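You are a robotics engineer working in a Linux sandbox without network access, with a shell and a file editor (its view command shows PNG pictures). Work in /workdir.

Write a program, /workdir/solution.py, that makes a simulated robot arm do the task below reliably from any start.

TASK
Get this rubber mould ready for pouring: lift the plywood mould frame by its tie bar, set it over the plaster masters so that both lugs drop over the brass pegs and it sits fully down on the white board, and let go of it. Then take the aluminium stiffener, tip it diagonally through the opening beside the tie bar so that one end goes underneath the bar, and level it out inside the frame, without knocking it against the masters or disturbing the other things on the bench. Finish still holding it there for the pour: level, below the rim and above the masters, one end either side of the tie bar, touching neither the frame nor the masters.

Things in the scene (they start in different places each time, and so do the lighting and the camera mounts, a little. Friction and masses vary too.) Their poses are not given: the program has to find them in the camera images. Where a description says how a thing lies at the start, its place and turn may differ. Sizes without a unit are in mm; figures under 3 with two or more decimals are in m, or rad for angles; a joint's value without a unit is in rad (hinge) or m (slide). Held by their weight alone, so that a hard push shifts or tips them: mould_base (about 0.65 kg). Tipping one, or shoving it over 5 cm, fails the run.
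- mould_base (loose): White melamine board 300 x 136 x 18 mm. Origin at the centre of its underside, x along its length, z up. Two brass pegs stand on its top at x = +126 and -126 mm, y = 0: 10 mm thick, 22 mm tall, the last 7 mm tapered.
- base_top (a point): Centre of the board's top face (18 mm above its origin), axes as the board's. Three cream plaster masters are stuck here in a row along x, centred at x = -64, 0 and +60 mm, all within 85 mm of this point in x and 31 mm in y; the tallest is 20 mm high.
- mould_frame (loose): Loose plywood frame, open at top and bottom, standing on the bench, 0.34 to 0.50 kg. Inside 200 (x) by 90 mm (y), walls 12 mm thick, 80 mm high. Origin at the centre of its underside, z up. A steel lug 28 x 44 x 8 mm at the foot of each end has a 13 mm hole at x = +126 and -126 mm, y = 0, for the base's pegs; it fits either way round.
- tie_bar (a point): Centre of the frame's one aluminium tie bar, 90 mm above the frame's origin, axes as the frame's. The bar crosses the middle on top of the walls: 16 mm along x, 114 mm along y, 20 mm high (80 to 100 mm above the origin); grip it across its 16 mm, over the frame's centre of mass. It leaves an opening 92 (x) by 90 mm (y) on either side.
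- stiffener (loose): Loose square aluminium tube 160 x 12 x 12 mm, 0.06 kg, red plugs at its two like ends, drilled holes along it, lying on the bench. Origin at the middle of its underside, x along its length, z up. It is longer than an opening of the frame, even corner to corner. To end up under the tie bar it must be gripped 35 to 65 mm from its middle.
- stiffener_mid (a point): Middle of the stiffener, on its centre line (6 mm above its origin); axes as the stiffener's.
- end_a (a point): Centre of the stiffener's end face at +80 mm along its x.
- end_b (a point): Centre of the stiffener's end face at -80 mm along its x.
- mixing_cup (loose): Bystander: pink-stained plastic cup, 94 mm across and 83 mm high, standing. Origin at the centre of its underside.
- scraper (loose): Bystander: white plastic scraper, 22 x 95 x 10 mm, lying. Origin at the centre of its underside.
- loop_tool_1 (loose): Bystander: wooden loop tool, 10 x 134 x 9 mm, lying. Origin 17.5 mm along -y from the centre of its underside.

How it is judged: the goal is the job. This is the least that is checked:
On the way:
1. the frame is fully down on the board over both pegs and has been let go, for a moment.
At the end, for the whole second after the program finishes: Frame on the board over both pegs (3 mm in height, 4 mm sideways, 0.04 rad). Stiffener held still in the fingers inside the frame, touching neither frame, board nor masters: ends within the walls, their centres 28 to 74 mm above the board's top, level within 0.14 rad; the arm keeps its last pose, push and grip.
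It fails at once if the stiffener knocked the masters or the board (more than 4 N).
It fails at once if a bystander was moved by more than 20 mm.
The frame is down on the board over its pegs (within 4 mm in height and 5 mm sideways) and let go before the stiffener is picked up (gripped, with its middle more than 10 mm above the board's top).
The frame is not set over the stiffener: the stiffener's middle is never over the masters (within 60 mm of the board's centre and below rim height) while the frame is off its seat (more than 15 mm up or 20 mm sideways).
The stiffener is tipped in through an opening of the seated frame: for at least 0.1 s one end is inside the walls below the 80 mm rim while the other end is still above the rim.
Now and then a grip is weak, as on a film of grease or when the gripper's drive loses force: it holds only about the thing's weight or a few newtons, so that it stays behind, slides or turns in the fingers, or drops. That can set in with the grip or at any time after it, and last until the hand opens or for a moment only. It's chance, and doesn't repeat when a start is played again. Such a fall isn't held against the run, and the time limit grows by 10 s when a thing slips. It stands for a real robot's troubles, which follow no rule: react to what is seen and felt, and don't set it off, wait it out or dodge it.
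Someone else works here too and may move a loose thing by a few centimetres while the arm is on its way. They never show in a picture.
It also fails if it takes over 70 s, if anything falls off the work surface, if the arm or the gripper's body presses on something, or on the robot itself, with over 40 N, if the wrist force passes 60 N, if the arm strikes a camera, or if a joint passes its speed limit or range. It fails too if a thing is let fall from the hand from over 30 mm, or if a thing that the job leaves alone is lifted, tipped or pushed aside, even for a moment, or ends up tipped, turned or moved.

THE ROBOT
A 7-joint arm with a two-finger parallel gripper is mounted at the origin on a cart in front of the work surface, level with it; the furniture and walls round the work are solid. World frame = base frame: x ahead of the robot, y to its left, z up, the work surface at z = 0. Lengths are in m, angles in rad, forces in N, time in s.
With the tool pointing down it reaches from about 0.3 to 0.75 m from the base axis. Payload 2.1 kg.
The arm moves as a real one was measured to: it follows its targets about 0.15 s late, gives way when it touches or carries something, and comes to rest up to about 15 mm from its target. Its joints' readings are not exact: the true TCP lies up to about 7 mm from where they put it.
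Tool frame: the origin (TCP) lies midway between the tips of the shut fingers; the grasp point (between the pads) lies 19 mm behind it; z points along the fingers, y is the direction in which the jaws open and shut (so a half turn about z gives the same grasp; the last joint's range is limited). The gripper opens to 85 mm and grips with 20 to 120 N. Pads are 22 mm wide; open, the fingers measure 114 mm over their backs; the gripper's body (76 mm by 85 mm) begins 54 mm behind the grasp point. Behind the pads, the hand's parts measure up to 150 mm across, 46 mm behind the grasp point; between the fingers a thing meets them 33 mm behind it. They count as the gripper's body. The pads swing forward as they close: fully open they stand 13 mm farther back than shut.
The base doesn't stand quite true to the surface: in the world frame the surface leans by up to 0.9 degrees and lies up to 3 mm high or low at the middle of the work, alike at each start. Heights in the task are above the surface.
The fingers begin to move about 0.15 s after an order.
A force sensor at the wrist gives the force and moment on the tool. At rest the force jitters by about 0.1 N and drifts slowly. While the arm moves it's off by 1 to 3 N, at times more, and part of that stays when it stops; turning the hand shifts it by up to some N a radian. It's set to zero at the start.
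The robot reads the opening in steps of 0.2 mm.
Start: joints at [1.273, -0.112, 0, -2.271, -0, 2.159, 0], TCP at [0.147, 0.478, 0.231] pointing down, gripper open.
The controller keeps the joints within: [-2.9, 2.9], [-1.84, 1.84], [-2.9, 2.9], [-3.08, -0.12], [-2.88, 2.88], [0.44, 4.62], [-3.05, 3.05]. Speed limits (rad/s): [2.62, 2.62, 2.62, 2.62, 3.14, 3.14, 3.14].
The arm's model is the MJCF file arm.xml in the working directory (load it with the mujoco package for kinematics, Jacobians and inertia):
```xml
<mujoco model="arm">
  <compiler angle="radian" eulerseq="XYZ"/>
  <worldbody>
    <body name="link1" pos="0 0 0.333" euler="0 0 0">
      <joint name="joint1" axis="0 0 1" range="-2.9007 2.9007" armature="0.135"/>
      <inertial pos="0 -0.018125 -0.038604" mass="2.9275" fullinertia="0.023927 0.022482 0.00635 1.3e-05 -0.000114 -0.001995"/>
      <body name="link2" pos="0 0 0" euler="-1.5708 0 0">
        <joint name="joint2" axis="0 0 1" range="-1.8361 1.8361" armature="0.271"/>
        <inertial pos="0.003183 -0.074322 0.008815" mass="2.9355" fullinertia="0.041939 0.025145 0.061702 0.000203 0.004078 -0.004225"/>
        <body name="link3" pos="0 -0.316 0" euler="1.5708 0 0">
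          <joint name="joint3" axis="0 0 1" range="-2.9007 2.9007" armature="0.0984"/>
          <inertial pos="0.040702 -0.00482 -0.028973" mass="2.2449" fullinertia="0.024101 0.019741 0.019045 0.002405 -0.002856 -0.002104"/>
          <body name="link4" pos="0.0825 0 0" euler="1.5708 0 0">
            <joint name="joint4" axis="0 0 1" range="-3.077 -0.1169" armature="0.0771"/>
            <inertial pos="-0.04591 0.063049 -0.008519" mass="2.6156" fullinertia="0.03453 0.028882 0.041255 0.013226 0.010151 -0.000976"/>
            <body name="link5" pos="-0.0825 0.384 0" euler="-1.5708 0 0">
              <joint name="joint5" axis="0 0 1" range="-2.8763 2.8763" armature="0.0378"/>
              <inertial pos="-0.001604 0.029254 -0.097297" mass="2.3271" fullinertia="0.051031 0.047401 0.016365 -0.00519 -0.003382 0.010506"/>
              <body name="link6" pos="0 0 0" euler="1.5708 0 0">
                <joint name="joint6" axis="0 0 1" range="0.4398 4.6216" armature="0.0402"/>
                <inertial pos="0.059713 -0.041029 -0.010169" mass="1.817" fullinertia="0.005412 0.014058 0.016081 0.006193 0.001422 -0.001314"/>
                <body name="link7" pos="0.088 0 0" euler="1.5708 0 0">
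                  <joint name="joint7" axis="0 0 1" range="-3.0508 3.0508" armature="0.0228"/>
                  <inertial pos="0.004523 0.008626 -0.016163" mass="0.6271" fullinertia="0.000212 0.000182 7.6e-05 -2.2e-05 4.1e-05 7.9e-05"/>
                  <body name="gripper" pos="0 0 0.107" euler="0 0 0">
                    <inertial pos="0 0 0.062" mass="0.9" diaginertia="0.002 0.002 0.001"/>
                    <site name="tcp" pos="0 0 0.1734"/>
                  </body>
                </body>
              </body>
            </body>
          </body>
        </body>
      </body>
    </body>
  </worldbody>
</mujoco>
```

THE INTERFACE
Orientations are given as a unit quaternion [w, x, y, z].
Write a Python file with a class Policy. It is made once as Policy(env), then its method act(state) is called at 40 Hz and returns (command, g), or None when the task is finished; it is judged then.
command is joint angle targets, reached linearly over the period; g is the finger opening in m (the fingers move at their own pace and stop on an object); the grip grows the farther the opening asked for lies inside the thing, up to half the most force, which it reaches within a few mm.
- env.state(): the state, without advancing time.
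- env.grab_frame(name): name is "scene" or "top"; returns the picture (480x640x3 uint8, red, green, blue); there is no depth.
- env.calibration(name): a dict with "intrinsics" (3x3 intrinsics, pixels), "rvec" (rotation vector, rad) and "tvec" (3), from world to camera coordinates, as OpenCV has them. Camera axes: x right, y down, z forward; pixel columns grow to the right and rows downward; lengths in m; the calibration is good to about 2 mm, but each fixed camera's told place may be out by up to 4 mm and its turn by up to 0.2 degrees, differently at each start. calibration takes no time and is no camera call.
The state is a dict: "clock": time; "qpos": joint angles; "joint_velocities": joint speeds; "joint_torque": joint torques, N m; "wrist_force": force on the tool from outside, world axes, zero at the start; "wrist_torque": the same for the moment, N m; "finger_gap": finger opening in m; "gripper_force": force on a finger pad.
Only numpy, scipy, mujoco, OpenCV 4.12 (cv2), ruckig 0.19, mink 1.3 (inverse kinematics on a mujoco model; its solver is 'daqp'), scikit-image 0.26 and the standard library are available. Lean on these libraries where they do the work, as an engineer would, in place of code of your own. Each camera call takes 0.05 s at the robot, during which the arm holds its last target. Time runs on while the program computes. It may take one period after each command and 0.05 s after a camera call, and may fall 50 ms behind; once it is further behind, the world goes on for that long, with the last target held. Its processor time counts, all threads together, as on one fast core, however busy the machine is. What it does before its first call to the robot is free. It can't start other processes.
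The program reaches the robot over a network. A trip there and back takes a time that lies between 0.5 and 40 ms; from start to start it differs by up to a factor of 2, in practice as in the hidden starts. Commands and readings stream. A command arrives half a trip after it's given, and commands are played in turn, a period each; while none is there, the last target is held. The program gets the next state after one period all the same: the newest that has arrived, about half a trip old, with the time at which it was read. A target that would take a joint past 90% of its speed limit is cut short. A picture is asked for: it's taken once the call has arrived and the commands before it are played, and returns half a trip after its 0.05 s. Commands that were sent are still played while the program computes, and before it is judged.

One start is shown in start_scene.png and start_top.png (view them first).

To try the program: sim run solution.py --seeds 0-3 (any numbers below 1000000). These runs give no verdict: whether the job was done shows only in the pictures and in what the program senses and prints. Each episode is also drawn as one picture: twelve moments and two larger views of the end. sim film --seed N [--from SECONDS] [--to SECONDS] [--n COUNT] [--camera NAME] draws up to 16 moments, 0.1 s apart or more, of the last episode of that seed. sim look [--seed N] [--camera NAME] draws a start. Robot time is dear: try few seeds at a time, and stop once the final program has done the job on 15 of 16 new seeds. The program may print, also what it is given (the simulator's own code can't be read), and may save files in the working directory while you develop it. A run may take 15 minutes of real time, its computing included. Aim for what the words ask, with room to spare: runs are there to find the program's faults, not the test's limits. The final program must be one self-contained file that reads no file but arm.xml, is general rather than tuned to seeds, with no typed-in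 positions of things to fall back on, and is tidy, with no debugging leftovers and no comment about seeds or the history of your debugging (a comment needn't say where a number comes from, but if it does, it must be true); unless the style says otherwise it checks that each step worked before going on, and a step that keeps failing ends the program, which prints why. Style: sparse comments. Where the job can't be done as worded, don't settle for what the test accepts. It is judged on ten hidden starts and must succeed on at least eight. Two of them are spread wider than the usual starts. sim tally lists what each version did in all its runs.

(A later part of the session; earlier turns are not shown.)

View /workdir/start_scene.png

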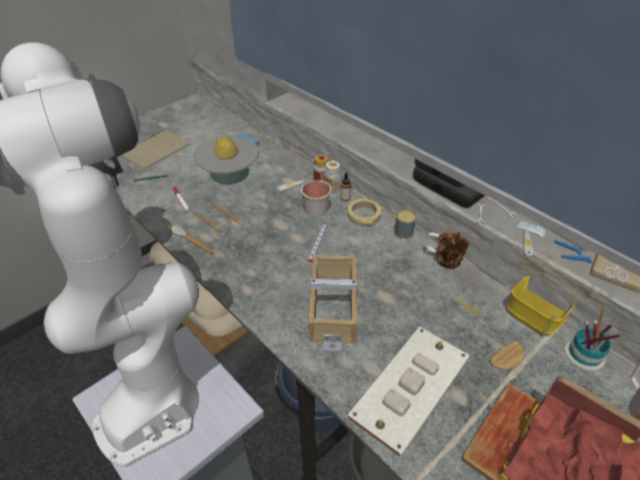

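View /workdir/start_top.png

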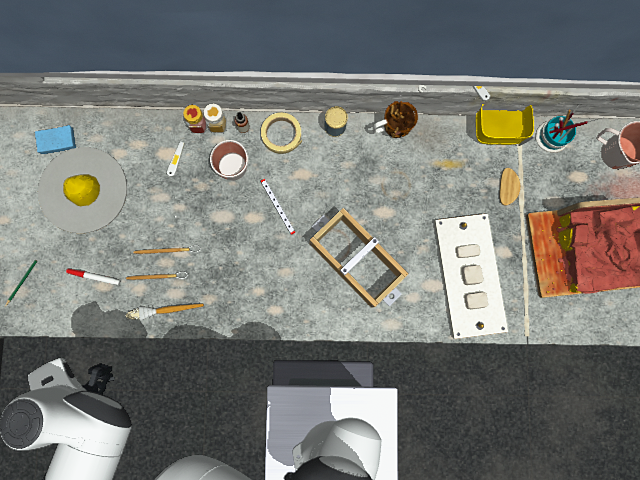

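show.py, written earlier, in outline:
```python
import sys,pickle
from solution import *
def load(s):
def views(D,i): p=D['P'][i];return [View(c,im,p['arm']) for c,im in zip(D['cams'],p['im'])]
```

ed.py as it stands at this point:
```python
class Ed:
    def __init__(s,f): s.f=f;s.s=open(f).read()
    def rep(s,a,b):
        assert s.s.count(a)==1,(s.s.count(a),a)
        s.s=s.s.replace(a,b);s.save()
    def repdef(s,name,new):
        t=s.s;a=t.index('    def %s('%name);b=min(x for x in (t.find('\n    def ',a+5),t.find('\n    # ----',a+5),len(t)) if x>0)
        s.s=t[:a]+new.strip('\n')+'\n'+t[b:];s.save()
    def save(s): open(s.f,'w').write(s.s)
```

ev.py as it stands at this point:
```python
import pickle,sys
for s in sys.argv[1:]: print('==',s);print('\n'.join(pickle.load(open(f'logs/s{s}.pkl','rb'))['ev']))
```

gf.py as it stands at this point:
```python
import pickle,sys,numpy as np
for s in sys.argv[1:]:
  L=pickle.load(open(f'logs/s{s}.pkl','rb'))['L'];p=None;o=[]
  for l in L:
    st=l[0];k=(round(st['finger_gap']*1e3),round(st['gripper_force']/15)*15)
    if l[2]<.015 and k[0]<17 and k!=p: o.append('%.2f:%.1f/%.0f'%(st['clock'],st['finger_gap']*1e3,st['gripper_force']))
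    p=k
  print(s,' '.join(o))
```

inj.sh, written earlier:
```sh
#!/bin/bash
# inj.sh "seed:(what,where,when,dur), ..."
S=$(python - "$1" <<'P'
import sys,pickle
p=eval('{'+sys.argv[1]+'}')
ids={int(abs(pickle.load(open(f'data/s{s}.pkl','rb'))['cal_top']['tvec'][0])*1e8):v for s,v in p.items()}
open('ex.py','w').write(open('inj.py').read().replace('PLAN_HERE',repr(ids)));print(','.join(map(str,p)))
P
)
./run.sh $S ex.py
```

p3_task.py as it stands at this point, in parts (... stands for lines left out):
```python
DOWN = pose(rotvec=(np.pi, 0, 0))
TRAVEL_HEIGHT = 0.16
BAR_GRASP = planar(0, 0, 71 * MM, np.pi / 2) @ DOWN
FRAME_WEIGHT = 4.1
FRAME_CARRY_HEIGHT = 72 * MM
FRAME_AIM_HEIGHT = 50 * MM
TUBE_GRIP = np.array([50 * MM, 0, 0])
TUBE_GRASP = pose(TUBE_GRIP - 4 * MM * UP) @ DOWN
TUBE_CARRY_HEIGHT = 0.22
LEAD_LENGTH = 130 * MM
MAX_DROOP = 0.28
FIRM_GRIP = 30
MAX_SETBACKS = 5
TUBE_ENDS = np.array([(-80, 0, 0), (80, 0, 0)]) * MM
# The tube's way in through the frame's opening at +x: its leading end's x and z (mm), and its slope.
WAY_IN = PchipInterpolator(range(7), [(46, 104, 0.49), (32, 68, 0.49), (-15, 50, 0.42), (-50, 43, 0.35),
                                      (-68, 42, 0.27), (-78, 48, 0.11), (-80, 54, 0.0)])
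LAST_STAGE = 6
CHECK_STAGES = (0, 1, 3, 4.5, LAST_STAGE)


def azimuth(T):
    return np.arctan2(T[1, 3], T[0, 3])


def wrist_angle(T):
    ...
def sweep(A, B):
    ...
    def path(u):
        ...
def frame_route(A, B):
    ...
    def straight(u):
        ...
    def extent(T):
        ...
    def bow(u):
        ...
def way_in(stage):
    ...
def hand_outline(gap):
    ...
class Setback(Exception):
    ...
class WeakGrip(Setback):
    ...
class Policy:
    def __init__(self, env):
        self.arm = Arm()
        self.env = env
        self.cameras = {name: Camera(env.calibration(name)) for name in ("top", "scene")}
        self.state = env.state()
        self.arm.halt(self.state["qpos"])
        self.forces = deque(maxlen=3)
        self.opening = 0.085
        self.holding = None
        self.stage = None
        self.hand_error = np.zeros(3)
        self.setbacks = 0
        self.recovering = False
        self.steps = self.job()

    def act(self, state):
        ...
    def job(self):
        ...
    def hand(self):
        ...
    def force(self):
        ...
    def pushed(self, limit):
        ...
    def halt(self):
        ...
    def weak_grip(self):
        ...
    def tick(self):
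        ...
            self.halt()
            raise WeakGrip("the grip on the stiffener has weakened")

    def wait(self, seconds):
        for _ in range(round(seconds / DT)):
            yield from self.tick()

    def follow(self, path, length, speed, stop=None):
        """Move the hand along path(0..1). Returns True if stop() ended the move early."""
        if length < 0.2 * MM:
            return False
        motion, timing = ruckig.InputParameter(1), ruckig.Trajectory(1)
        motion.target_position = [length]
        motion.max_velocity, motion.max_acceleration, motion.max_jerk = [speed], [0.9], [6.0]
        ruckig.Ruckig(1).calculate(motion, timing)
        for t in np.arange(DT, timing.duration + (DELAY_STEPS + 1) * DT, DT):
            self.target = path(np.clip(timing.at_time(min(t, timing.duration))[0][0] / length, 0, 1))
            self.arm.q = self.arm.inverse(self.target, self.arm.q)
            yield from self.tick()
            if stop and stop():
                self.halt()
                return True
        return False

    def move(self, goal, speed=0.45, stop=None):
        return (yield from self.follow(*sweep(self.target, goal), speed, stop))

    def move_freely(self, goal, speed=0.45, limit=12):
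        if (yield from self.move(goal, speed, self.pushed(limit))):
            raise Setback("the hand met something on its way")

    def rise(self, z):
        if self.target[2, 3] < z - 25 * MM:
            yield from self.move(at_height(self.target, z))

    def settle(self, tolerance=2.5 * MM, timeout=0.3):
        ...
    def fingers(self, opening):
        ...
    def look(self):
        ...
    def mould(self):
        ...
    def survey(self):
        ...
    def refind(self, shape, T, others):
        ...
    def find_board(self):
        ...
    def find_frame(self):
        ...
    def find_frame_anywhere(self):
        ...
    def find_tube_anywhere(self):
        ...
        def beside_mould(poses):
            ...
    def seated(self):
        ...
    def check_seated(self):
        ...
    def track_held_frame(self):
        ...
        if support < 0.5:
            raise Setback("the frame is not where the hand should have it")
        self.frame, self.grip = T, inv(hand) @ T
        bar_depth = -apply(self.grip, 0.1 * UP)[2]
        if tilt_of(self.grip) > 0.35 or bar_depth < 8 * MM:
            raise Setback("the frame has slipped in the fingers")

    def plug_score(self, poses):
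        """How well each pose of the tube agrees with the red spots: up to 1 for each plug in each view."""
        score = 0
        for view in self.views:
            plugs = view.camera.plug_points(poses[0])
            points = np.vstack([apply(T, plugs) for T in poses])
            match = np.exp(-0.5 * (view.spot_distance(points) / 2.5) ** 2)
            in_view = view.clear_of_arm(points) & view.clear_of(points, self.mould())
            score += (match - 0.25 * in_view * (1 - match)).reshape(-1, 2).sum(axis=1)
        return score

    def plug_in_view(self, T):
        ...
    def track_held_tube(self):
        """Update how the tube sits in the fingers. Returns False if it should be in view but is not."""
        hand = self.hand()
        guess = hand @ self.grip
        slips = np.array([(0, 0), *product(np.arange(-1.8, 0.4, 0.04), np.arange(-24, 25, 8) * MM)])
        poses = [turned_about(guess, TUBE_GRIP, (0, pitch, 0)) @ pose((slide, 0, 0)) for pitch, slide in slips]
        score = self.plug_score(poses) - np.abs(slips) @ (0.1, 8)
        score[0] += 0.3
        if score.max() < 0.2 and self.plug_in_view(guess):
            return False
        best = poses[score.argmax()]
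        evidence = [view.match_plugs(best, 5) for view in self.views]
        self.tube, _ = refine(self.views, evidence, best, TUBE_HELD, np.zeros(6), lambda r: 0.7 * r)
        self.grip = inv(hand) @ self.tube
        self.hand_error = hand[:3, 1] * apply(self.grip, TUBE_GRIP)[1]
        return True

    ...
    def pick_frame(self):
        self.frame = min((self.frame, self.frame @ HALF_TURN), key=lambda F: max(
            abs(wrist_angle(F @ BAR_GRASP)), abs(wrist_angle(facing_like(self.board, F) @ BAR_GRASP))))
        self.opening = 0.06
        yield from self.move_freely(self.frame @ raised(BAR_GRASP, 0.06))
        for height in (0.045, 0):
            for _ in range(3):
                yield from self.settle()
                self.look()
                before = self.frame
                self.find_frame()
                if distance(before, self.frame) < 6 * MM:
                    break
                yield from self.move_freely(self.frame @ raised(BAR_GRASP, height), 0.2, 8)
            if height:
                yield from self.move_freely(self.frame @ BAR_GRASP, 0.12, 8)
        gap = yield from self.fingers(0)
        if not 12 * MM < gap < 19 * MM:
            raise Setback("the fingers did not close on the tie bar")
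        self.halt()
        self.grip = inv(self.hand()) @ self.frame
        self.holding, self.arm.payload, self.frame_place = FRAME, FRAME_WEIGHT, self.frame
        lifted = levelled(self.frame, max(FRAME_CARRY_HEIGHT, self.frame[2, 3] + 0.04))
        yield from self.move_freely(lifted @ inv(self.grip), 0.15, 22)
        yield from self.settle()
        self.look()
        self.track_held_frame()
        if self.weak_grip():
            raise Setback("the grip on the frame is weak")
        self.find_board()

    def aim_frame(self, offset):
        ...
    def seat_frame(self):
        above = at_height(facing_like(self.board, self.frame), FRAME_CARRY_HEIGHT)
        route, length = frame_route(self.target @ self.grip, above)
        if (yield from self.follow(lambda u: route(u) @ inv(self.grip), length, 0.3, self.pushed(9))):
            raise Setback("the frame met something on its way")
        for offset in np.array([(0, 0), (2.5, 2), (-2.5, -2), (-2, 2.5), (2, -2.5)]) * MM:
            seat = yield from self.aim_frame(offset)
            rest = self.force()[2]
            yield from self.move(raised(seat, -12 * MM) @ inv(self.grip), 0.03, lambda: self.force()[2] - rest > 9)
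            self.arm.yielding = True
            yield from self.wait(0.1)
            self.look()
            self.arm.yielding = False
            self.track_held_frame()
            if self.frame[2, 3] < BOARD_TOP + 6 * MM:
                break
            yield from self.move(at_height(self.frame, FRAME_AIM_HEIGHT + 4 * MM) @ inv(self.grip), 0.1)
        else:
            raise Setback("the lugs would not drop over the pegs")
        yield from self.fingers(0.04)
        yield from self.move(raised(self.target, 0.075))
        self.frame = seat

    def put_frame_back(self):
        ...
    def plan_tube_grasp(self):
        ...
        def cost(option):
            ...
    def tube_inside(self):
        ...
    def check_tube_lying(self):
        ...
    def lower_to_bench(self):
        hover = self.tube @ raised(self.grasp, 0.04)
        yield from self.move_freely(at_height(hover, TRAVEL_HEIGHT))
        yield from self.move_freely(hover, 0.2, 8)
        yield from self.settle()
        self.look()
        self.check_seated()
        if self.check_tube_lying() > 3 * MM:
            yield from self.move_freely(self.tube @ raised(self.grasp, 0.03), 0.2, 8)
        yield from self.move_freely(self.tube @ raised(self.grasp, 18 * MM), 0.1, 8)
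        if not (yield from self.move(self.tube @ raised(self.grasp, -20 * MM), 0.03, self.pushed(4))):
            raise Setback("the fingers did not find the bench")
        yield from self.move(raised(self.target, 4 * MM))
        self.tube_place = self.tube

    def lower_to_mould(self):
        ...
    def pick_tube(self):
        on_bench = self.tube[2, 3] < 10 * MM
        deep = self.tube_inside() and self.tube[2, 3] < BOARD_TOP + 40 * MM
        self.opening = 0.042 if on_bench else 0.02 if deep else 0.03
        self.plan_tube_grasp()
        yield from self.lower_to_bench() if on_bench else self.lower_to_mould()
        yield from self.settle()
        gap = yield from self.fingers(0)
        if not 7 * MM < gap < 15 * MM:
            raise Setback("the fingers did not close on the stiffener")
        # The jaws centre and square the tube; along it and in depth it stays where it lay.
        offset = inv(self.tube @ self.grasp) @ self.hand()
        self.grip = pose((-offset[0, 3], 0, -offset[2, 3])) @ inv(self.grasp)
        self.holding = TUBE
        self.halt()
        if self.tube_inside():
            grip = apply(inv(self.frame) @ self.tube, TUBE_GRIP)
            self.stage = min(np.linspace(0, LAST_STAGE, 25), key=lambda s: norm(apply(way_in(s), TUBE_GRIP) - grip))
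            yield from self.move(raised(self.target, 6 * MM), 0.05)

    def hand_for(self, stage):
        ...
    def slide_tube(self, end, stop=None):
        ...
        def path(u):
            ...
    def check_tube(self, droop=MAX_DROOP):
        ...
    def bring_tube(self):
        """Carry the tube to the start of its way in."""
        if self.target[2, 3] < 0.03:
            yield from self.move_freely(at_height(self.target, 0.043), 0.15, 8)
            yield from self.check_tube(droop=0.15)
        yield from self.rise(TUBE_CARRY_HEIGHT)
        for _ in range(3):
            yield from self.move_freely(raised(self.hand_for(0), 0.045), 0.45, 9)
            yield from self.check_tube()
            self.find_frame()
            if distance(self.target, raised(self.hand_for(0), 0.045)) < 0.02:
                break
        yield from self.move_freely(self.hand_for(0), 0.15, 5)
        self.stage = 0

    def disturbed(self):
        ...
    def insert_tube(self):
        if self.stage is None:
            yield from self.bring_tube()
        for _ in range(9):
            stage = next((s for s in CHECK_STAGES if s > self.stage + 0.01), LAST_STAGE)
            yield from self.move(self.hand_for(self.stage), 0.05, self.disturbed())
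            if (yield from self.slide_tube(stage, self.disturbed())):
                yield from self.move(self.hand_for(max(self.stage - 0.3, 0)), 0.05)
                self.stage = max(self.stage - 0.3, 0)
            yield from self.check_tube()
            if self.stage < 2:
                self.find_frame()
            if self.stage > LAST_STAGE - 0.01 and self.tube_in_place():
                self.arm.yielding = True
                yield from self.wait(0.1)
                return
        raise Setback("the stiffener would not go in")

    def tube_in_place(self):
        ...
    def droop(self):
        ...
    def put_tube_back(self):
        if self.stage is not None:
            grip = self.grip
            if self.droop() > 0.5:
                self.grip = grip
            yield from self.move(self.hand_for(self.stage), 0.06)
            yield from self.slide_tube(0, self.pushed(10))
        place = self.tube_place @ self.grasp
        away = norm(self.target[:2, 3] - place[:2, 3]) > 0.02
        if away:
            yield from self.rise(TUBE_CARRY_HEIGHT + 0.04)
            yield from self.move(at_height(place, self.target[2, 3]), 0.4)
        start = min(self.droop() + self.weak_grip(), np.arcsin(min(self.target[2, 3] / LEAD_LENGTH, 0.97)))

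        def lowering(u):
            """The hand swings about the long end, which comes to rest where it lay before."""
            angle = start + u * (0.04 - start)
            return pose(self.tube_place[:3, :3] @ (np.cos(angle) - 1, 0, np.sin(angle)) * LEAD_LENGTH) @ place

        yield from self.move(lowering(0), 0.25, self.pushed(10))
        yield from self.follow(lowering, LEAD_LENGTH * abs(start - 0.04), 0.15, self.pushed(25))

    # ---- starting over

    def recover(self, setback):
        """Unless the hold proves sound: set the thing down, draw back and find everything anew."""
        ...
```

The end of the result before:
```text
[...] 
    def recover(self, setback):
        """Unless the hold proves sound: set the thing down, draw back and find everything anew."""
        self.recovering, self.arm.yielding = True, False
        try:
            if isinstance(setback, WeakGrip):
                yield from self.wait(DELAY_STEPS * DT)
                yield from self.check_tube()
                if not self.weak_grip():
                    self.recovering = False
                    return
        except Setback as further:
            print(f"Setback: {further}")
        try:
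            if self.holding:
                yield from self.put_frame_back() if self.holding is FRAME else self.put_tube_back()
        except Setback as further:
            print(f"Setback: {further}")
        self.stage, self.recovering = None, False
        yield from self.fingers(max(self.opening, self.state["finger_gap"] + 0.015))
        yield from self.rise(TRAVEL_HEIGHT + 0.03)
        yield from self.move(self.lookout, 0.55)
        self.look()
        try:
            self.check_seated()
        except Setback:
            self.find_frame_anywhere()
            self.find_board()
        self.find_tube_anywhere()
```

```bash
cd /workdir; cat > sp.py <<'E'
from show import *
ims=[]
for a in sys.argv[1:]:
  s,ts=a.split(':');D=load(s)
  for c,f in zip(D['cams'],D['fixed']): c.fixed_spots=f
  for t in ts.split(','):
    i=int(np.argmin([abs(p['t']-float(t)) for p in D['P']]));p=D['P'][i];T=p['hand']@p['grip'];col=[]
    for v in views(D,i):
        im=draw(v,[],T[:3,3],a,(96,80),5);c=v.camera.project(T[:3,3]);o=np.array([int(c[0]-48),int(c[1]-40)])
        for q in v.spots: cv2.circle(im,tuple(((q-o)*5).astype(int)),12,(0,255,0))
        for q in v.camera.project(apply(T,v.camera.plug_points(T))): cv2.drawMarker(im,tuple(((q-o)*5).astype(int)),(255,255,0),0,8)
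        col.append(im)
    ims.append(np.vstack(col))
cv2.imwrite('z.png',np.hstack(ims))
E
python sp.py 102:24.7,26,27.2,29.4
```

View /workdir/z.png

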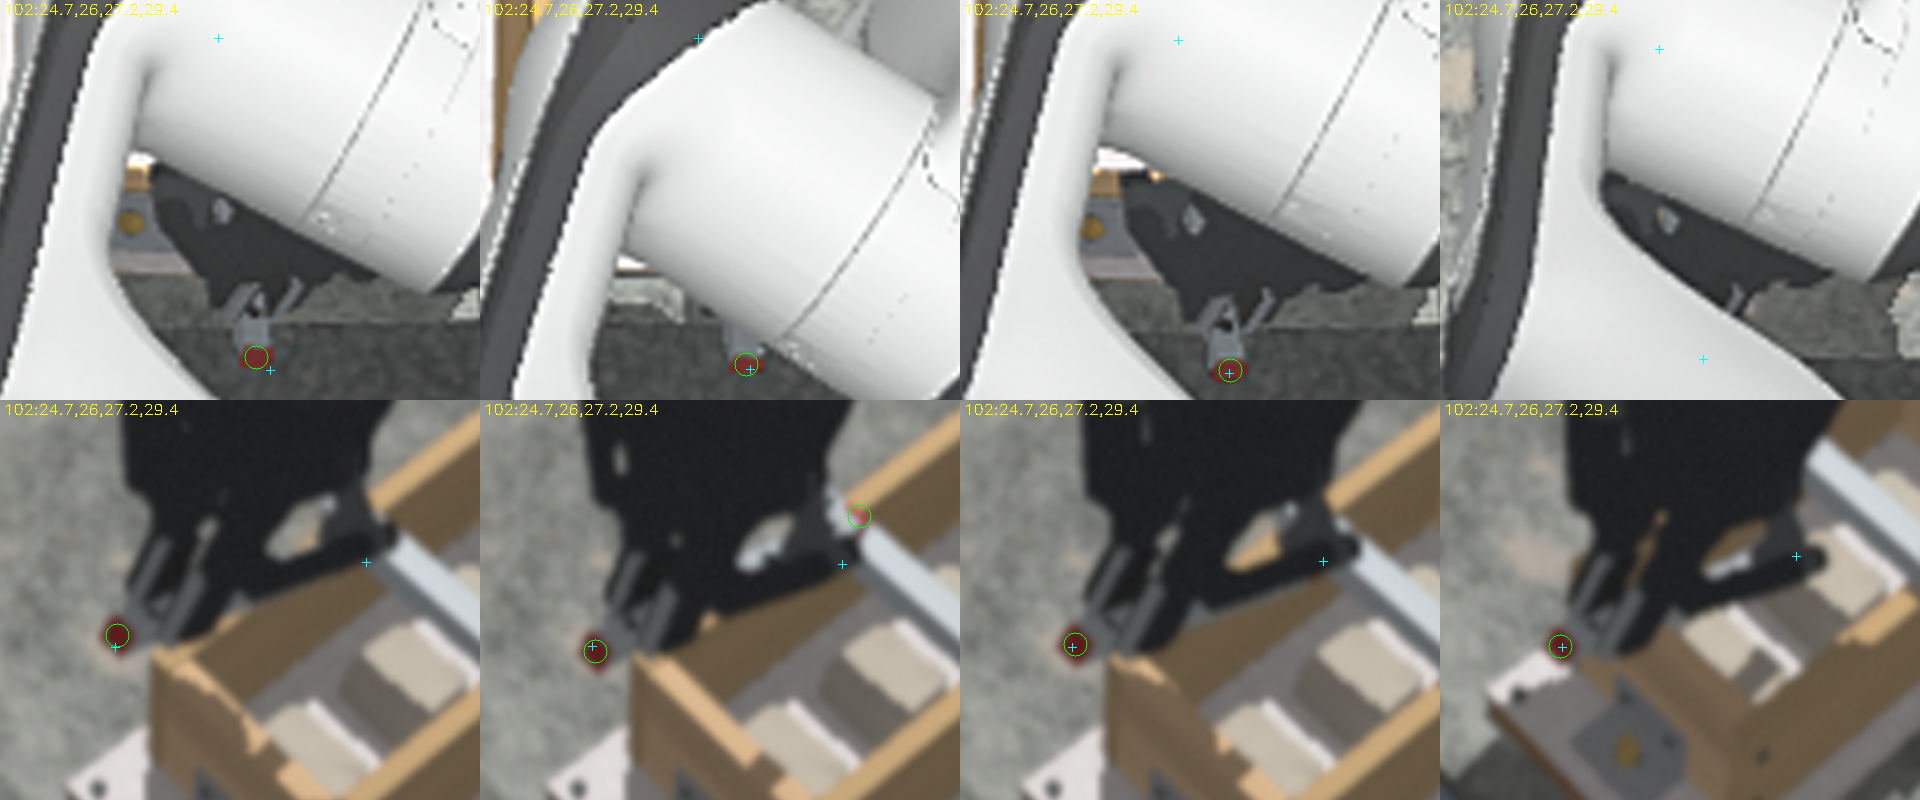

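```bash
cd /workdir; python - <<'E'
from ed import Ed
e=Ed('p3_task.py')
e.rep("def plug_score(self, poses):","def plug_score(self, poses, tolerance=2.5):")
e.rep("(view.spot_distance(points) / 2.5)","(view.spot_distance(points) / tolerance)")
e.rep("        score = self.plug_score(poses) - np.abs(slips) @ (0.1, 8)\n","""        # The joint readings' error changes as the arm moves; that must not be taken for a slip.
        tolerance = min(2.2 + 10 * distance(hand, self.last_tracked), 6)
        score = self.plug_score(poses, tolerance) - np.abs(slips) @ (0.1, 8)
""")
e.rep("view.match_plugs(best, 5)","view.match_plugs(best, tolerance + 3)")
e.rep("        self.grip = inv(hand) @ self.tube\n        self.hand_error","        self.grip, self.last_tracked = inv(hand) @ self.tube, hand\n        self.hand_error")
e.rep("        self.holding = TUBE\n","        self.holding, self.last_tracked = TUBE, self.hand()\n")
e.rep('''        for _ in range(3):
            yield from self.move_freely(raised(self.hand_for(0), 0.045), 0.45, 9)
            yield from self.check_tube()
            self.find_frame()
            if distance(self.target, raised(self.hand_for(0), 0.045)) < 0.02:
                break
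        yield from self.move_freely(self.hand_for(0), 0.15, 5)
''','''        # Held level over the opening, both its plugs are in the cameras' view.
        above = at_height(self.frame @ pose((0.11, 0, 0)), TUBE_CARRY_HEIGHT)
        yield from self.move_freely(above @ inv(self.grip), 0.45, 9)
        yield from self.check_tube()
        self.find_frame()
        yield from self.move_freely(self.hand_for(0), 0.2, 5)
''')
e.repdef('follow','''
    def follow(self, path, length, speed, stop=None):
        """Move the hand along path(0..1), easing onto it. Returns True if stop() ended the move early."""
        lead_in = inv(path(0)) @ self.target
        shift, turn = lead_in[:3, 3], rotvec_of(lead_in)
        length += distance(path(0), self.target)
        if length < 0.2 * MM:
            return False
        motion, timing = ruckig.InputParameter(1), ruckig.Trajectory(1)
        motion.target_position = [length]
        motion.max_velocity, motion.max_acceleration, motion.max_jerk = [speed], [0.9], [6.0]
        ruckig.Ruckig(1).calculate(motion, timing)
        for t in np.arange(DT, timing.duration + (DELAY_STEPS + 1) * DT, DT):
            u = np.clip(timing.at_time(min(t, timing.duration))[0][0] / length, 0, 1)
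            self.target = path(u) @ pose(shift * (1 - u) ** 2, turn * (1 - u) ** 2)
            self.arm.q = self.arm.inverse(self.target, self.arm.q)
            yield from self.tick()
            if stop and stop():
                self.halt()
                return True
        return False
''')
e.rep('''            yield from self.move(self.hand_for(self.stage), 0.05, self.disturbed())
            if (yield from self.slide_tube(stage, self.disturbed())):
                yield from self.move(self.hand_for(max(self.stage - 0.3, 0)), 0.05)
                self.stage = max(self.stage - 0.3, 0)
''','''            if distance(self.target, self.hand_for(self.stage)) > 4 * MM:
                yield from self.move(self.hand_for(self.stage), 0.05, self.disturbed())
            if (yield from self.slide_tube(stage, self.disturbed())):
                self.stage = max(self.stage - 0.3, 0)
                yield from self.move(self.hand_for(self.stage), 0.05)
''')
e.rep("CHECK_STAGES = (0, 1, 3,","CHECK_STAGES = (0.5, 3,")
e.rep("        self.stage = 0\n","        self.stage = 0\n")
e=Ed('inj.py')
e.rep("dur==98","what==.01205")
E
./inj.sh "0:(.01205,'bring_tube',1.8,.22), 1:(.01205,'bring_tube',2.6,.16), 11:(.01205,'stage',3.5,.13), 4:(.01205,'stage',5.2,.13)" | grep -v -e drawn -e printed -e ID;  python ev.py 0 1 11 4 | grep -A14 -e INJ | grep -v -e board -e '  frame' | cut -c1-160; python gf.py 0 1 11 4
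```

```text
seed 0: ran (67.21 s, 0.24 s of it while the program computed)
  peaks (forces smoothed over 0.04 s; joint_speed as a share of its limit): {'wrist_N': 11.08, 'joint_speed': 0.68}
    Setback: the grip on the stiffener has weakened
    INJECT (0.01205, 'bring_tube', 1.8, 0.22) 31.5
    Setback: the grip on the stiffener has weakened
    Setback: the stiffener has slipped in the fingers
    Setback: the grip on the stiffener has weakened
    Done: the frame is seated and the stiffener is held level inside it.
    END t 65.8 ends [-78.8   1.2  53.4  81.2   0.9  53.4] gap 0.009828 frame/board [-1.4  0.6 18.5][-1  1 -4] near
seed 1: ran (48.63 s, 0.51 s of it while the program computed)
  peaks (forces smoothed over 0.04 s; joint_speed as a share of its limit): {'wrist_N': 14.8, 'joint_speed': 0.46}
    INJECT (0.01205, 'bring_tube', 2.6, 0.16) 21.7
    Setback: the grip on the stiffener has weakened
    Setback: the stiffener has slipped in the fingers
    Done: the frame is seated and the stiffener is held level inside it.
    END t 47.2 ends [-78.3   2.2  53.1  81.7   1.8  55.2] gap 0.009984 frame/board [-0.6 -0.5 17.8][3 0 1] near
seed 11: stopped at 39.84 s: the arm or the gripper's body pressed on something with over 40 N (gripper body on mould_frame_c0) (39.84 s, 0.18 s of it while the program computed)
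  peaks (forces smoothed over 0.04 s; joint_speed as a share of its limit): {'wrist_N': 14.2, 'joint_speed': 0.43}
    Setback: the grip on the stiffener has weakened
    INJECT (0.01205, 'stage', 3.5, 0.13) 29.2
    Setback: the grip on the stiffener has weakened
    Setback: what was held slipped out of the fingers
    Setback: the stiffener lies where the fingers can't get at it
seed 4: ran (43.56 s, 0.76 s of it while the program computed)
  peaks (forces smoothed over 0.04 s; joint_speed as a share of its limit): {'wrist_N': 13.04, 'joint_speed': 0.41}
    Setback: what was held slipped out of the fingers
    INJECT (0.01205, 'stage', 5.2, 0.13) 38.6
    Setback: the grip on the stiffener has weakened
    Done: the frame is seated and the stiffener is held level inside it.
    END t 42.2 ends [-77.9   1.6  54.1  82.1   1.9  53. ] gap 0.009828 frame/board [ 0.5  0.8 18.7][ 2  2 -1] near
4 run
31.4 INJECT
31.7 recover
31.9   heldtube [ 29.4  -0.1 -54. ][   -1 -1107     1] score 1.6 tilt 1.11 off 55 stage None 
31.9 put_tube_back
31.9   heldtube [-0.1  0.  -0.7][ 0 30  1] score 1.8 tilt 1.08 off 55 stage None 
34.8 fingers
37.9   seated? [-1.3  0.7 18.1][ 0  0 -4] 0.97
37.9   anytube [506.7 304.    5.8][   0    0 2873] in frame [  55.9 -548.3  -12.2][  0   0 -68]
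37.9 pick_tube
41.0   seated? [-1.4  0.7 18.1][ 0  0 -4] 0.97
42.6   stopped at [458.4 317.    0.7] [-1.  -2.4  5.6]
43.0 fingers
43.5 insert_tube
--
21.6 INJECT
21.9 recover
22.3   heldtube [ 10.5   1.2 -42.1][  -1 -707    3] score 1.6 tilt 0.70 off 58 stage None 
22.3 put_tube_back
24.0   heldtube [ 8.3 -0.8  3.6][ 0 78  2] score 1.9 tilt 0.62 off 49 stage None 
26.4 fingers
29.6   seated? [-0.6 -0.3 18.1][ 0  1 -4] 0.92
29.6   anytube [557.1 195.2   6.1][   0    0 2920] in frame [ -41.4 -153.3  -11.9][   0    0 -397]
29.6 pick_tube
32.7   seated? [-0.6 -0.3 18.1][ 0  1 -4] 0.91
34.2   stopped at [507.3 206.1   4. ] [-4.3 -1.2  7.8]
34.9 fingers
35.4 insert_tube
--
38.6 INJECT
38.8   stopped at [ 517.1 -210.1   75.9] [ 0.   1.1 -0.7]
38.8 recover
39.2   heldtube [  1.6   0.3 -12.3][   0 -226    4] score 2.8 tilt 0.23 off 47 stage 5.227789066116034 [  0.8  -0.6 -12. ][   0 -198    8]
39.2 insert_tube
41.8   heldtube [0.3 2.3 0.6][0 6 2] score 2.8 tilt 0.22 off 47 stage 6.0 [ 2.2  2.2 -0.2][-1  6  3]
0 4.56:15.3/59 19.33:15.0/0 19.36:11.4/19 19.38:9.8/63 19.61:11.2/27 19.63:11.4/20 19.68:11.5/16 29.50:15.0/0 29.52:11.4/20 29.55:9.8/62 31.67:11.2/60 31.69:11.9/5 32.21:9.4/59 34.48:9.2/68 43.36:15.0/0 43.38:11.4/20 43.41:10.0/63 43.61:11.2/26 43.63:11.4/20 43.66:11.5/13 53.52:15.0/0 53.55:11.4/19 53.58:9.8/63
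1 5.38:15.3/58 18.90:15.0/0 18.93:11.4/20 18.95:10.0/62 21.88:11.2/27 21.90:11.9/4 22.05:10.9/24 22.07:9.5/60 26.25:9.5/70 26.27:9.5/64 35.25:15.0/0 35.27:11.4/21 35.30:10.0/62
11 5.19:15.6/27 5.22:15.3/59 20.49:16.2/0 20.52:12.5/8 20.54:9.8/63
4 4.39:15.8/31 4.42:15.3/58 4.67:15.8/25 4.69:15.9/15 4.82:15.9/6 4.94:15.6/9 4.97:14.5/2 4.99:10.5/0 5.02:6.4/0 12.98:15.6/28 13.01:15.3/58 26.81:16.2/0 26.83:12.5/8 26.86:9.8/63 38.79:10.5/46 38.82:11.9/9 38.84:12.0/2 38.94:11.5/10 38.97:9.8/63
```

```bash
cd /workdir; sim film --seed 11 --from 29 --to 39.8 --n 12 --camera top
```

```text
picture: /workdir/pics/part_0_11.png
```

View /workdir/pics/part_0_11.png

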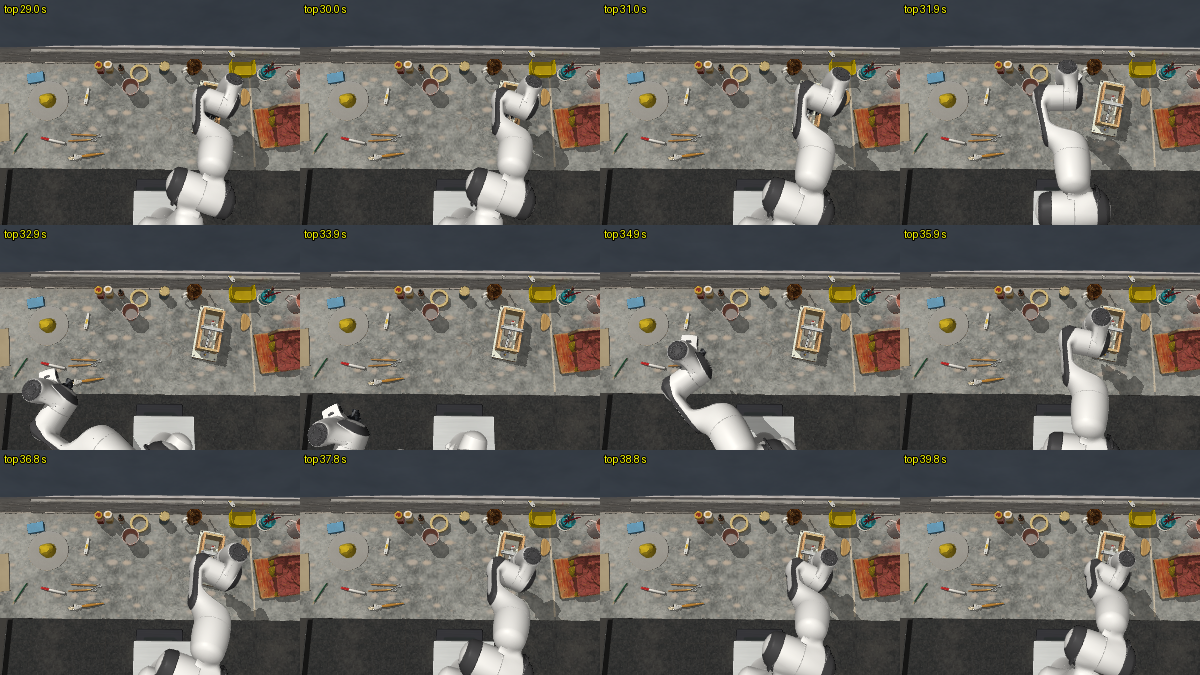

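```bash
cd /workdir; python - <<'E'
from ed import Ed
e=Ed('p3_task.py')
e.repdef('recover','''
    def hold_is_sound(self):
        yield from self.wait(DELAY_STEPS * DT)
        try:
            yield from self.check_tube()
        except Setback as setback:
            print(f"Setback: {setback}")
            return False
        return not self.weak_grip()

    def recover(self, setback):
        """Go on if the hold proves sound; otherwise set the thing down and find what may have moved."""
        self.recovering, self.arm.yielding = True, False
        try:
            if isinstance(setback, WeakGrip) and (yield from self.hold_is_sound()):
                return
            if self.holding is TUBE:
                yield from self.put_tube_back()
                return
            if self.holding is FRAME:
                yield from self.put_frame_back()
        except Setback as further:
            print(f"Setback: {further}")
        finally:
            self.recovering = False
        self.stage = None
        # Opened any wider than they came in, the fingers could wedge between the frame's walls.
        if self.state["finger_gap"] > 5 * MM:
            yield from self.fingers(self.approach_opening)
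        yield from self.rise(TRAVEL_HEIGHT + 0.03)
        yield from self.move(self.lookout, 0.55)
        self.look()
        try:
            self.check_seated()
        except Setback:
            self.find_frame_anywhere()
            self.find_board()
        self.find_tube_anywhere()
''')
e.rep("        self.opening = 0.06\n","        self.opening = self.approach_opening = 0.06\n")
e.rep("        self.opening = 0.042 if on_bench","        self.opening = self.approach_opening = 0.042 if on_bench")
e.rep("        self.opening = 0.085\n","        self.opening = self.approach_opening = 0.085\n")
e.rep('''        yield from self.follow(lowering, LEAD_LENGTH * abs(start - 0.04), 0.15, self.pushed(25))
''','''        yield from self.follow(lowering, LEAD_LENGTH * abs(start - 0.04), 0.15, self.pushed(25))
        grip_offset = inv(self.grip)[0, 3]
        self.tube, self.stage = self.tube_place @ pose((TUBE_GRIP[0] - grip_offset, 0, 0)), None
        yield from self.fingers(0.042)
        yield from self.move(raised(self.target, 0.035))
''')
e.rep('''        yield from self.move_freely(at_height(hover, TRAVEL_HEIGHT))
''','''        if distance(self.target, hover) > 0.04:
            yield from self.rise(TRAVEL_HEIGHT)
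            yield from self.move_freely(at_height(hover, TRAVEL_HEIGHT))
''')
e.rep("if self.target[2, 3] < z - 25 * MM:","if self.target[2, 3] < z - 10 * MM:")
e.rep("yield from self.move(raised(self.target, 0.075))","yield from self.move(at_height(self.target, TRAVEL_HEIGHT))")
e.rep('''            grip = self.grip
            if self.droop() > 0.5:
                self.grip = grip
''','''            before = self.grip
            if self.droop() > 0.5:
                self.grip = before
''')
e.rep('''        away = norm(self.target[:2, 3] - place[:2, 3]) > 0.02
        if away:
''','''        if norm(self.target[:2, 3] - place[:2, 3]) > 0.02:
''')
E
./inj.sh "0:(.0119,'bring_tube',0.,99), 6:(.01205,'bring_tube',2.6,.16), 11:(.01205,'stage',3.5,.13), 8:(.0119,'stage',3.2,99)" | grep -v -e drawn -e printed -e ID;  python ev.py 0 6 11 8 | grep -A16 -e INJ | grep -v -e board -e '  frame' | cut -c1-160; python gf.py 0 6 11 8
```

```text
seed 0: ran (38.98 s, 0.2 s of it while the program computed)
  peaks (forces smoothed over 0.04 s; joint_speed as a share of its limit): {'wrist_N': 12.56, 'joint_speed': 0.68}
    INJECT (0.0119, 'bring_tube', 0.0, 99) 19.4
    Setback: the grip on the stiffener has weakened
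    Done: the frame is seated and the stiffener is held level inside it.
    END t 37.6 ends [-79.    1.4  53.1  81.    1.2  52.9] gap 0.009828 frame/board [-1.9  0.1 18.5][-1  1 -3] near
seed 6: ran (46.38 s, 0.14 s of it while the program computed)
  peaks (forces smoothed over 0.04 s; joint_speed as a share of its limit): {'wrist_N': 16.89, 'joint_speed': 0.52}
    Setback: the grip on the stiffener has weakened
    INJECT (0.01205, 'bring_tube', 2.6, 0.16) 22.3
    Setback: the grip on the stiffener has weakened
    Setback: what was held slipped out of the fingers
    Setback: the grip on the stiffener has weakened
    Done: the frame is seated and the stiffener is held level inside it.
    END t 45.0 ends [-78.2  -0.1  53.6  81.8   0.3  53.8] gap 0.009672 frame/board [ 0.7 -1.  18.7][ 1 -1 -3] near
seed 11: ran (35.34 s, 0.17 s of it while the program computed)
  peaks (forces smoothed over 0.04 s; joint_speed as a share of its limit): {'wrist_N': 13.73, 'joint_speed': 0.43}
    INJECT (0.01205, 'stage', 3.5, 0.13) 28.4
    Setback: the grip on the stiffener has weakened
    Done: the frame is seated and the stiffener is held level inside it.
    END t 34.0 ends [-78.    0.7  51.7  82.    1.   52.8] gap 0.009828 frame/board [-1.3  0.1 19.1][ 0  2 -6] near
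seed 8: ran (57.48 s, 0.69 s of it while the program computed)
  peaks (forces smoothed over 0.04 s; joint_speed as a share of its limit): {'wrist_N': 14.87, 'joint_speed': 0.37}; upsets: ['mould_frame was moved 16 mm at 2.0 s']
    INJECT (0.0119, 'stage', 3.2, 99) 28.6
    Setback: the grip on the stiffener has weakened
    Done: the frame is seated and the stiffener is held level inside it.
    END t 56.1 ends [-78.1  -0.1  54.1  81.9   0.4  54.5] gap 0.009828 frame/board [ 0.1 -1.4 18.9][ 0 -2 -3] near
4 run
19.3 INJECT
19.6 recover
20.0   heldtube [ 0.  -2.8  1.1][0 7 1] score 2.9 tilt 0.01 off 49 stage None 
20.0 put_tube_back
20.0   heldtube [-1.2 -1.9  1. ][0 3 1] score 2.9 tilt 0.01 off 50 stage None 
20.9 fingers
22.1 pick_tube
22.6   seated? [-2.   0.2 18.1][ 0  0 -4] 0.97
24.2   stopped at [441.9 313.7   0.7] [-2.2 -3.3  7.1]
24.9 fingers
25.4 insert_tube
25.4 bring_tube
26.2   heldtube [ 0.8 -3.   1.3][0 2 1] score 2.9 tilt 0.00 off 48 stage None 
29.9   heldtube [-2.8 -3.1  0.1][ 0 13  6] score 2.8 tilt 0.01 off 51 stage None 
32.2   heldtube [ 0.1 -1.2  0.1][0 0 4] score 1.9 tilt 0.01 off 51 stage 0.5 [-0.4 -1.3 -0.1][0 0 2]
--
22.3 INJECT
22.5 recover
24.6   seated? [ 0.4 -0.9 18. ][ 0  0 -3] 0.95
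24.6   anytube [462.6  75.4   6.1][    0     0 -1889] in frame [ -12.3 -435.7  -11.9][   0    0 1305]
24.6 pick_tube
28.0   seated? [ 0.4 -0.9 18. ][ 0  0 -3] 0.94
29.5   stopped at [445.7  27.4   0.9] [-2.5 -0.5  7.8]
30.2 fingers
30.7 insert_tube
30.7 bring_tube
31.5   heldtube [-0.5 -2.2  0.4][ 0 -4  1] score 3.0 tilt 0.00 off 50 stage None 
34.6   heldtube [-1.7 -2.3  1. ][0 2 2] score 2.9 tilt 0.00 off 52 stage None 
35.1 recover
35.5   heldtube [ 1.6 -1.7 -8.6][   0 -201   -3] score 2.1 tilt 0.20 off 51 stage None 
--
28.4 INJECT
28.6   stopped at [ 532.5 -236.8   97.6] [-0.4  0.5 -0.2]
28.6 recover
29.0   heldtube [-1.   0.4  0.4][ 0 -4  0] score 1.0 tilt 0.00 off 52 stage 3.5172138196799447 [-7.8 -0.  -0.7][ 1 24  0]
29.0 insert_tube
30.9   heldtube [ 1.7 -0.3 -7. ][   0 -124    5] score 2.8 tilt 0.12 off 50 stage 4.5 [ 3.6  0.1 -7.8][  -2 -131    1]
33.7   heldtube [ 0.4  1.8 -0.1][ 0 -3  2] score 2.9 tilt 0.12 off 50 stage 6.0 [ 2.   1.3 -1.4][-1 -6  2]
== 8
0.0 pick_frame
4.9 fingers
6.6   heldframe [-1.1 -1.3  0.2][-3  8 12] 0.90 grip [-1.1 -2.4 69.6] z 73.4 Fz -3.7
6.6 seat_frame
--
28.6 INJECT
28.9 recover
29.2   heldtube [0.5 2.1 0.8][ 0 -6  1] score 1.8 tilt 0.01 off 53 stage 3.518635810503903 [1.8 2.3 2.3][ 1 -9  4]
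29.2 put_tube_back
29.2   heldtube [0.7 0.4 0.6][ 0 -5  0] score 1.9 tilt 0.01 off 53 stage 3.518635810503903 [2.5 2.7 2.9][  1 -13   4]
35.9   heldtube [ 0.6 -2.7 -0.8][0 5 2] score 2.0 tilt 0.01 off 52 stage 0.0 [-151.6 -582.7  197.4][ 259  429 1017]
38.5 fingers
39.7 pick_tube
40.2   seated? [ 0.  -1.5 18.2][ 0  0 -2] 0.95
41.7   stopped at [457.9 226.6   1.4] [-3.2 -1.6  7.8]
42.4 fingers
42.9 insert_tube
42.9 bring_tube
43.9   heldtube [ 0.1 -2.6  0. ][ 0 -2  3] score 1.9 tilt 0.00 off 49 stage None 
47.8   heldtube [-3.6 -1.1  1.1][0 2 4] score 2.9 tilt 0.00 off 53 stage None 
0 4.53:15.3/59 19.21:15.0/0 19.23:11.4/19 19.26:9.8/63 19.56:11.1/28 19.58:11.9/8 19.61:11.9/3 25.31:15.0/0 25.33:11.4/17 25.36:9.8/63
6 4.85:15.8/29 4.88:15.3/59 18.77:16.2/0 18.80:12.5/1 18.82:10.0/63 19.07:10.5/51 19.10:11.4/18 19.12:11.7/12 19.25:9.8/64 22.52:10.5/49 22.54:11.9/7 22.72:8.4/0 22.74:4.8/0 22.77:1.4/0 22.79:0.3/0 30.62:16.2/0 30.64:12.5/1 30.67:10.0/63 35.08:11.2/27 35.11:11.5/16 35.13:11.9/6 35.16:10.6/34 35.18:9.7/64
11 4.67:15.6/27 4.70:15.3/59 18.67:16.2/0 18.69:12.5/7 18.72:10.0/63 28.60:10.6/47 28.62:11.9/9 28.65:12.0/2 28.75:11.5/10 28.77:9.8/63
8 5.60:15.3/59 19.00:15.0/0 19.02:11.4/18 19.05:10.0/63 28.85:11.2/28 28.88:11.9/8 28.90:11.9/3 42.81:15.0/0 42.83:11.4/17 42.86:9.8/63
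```

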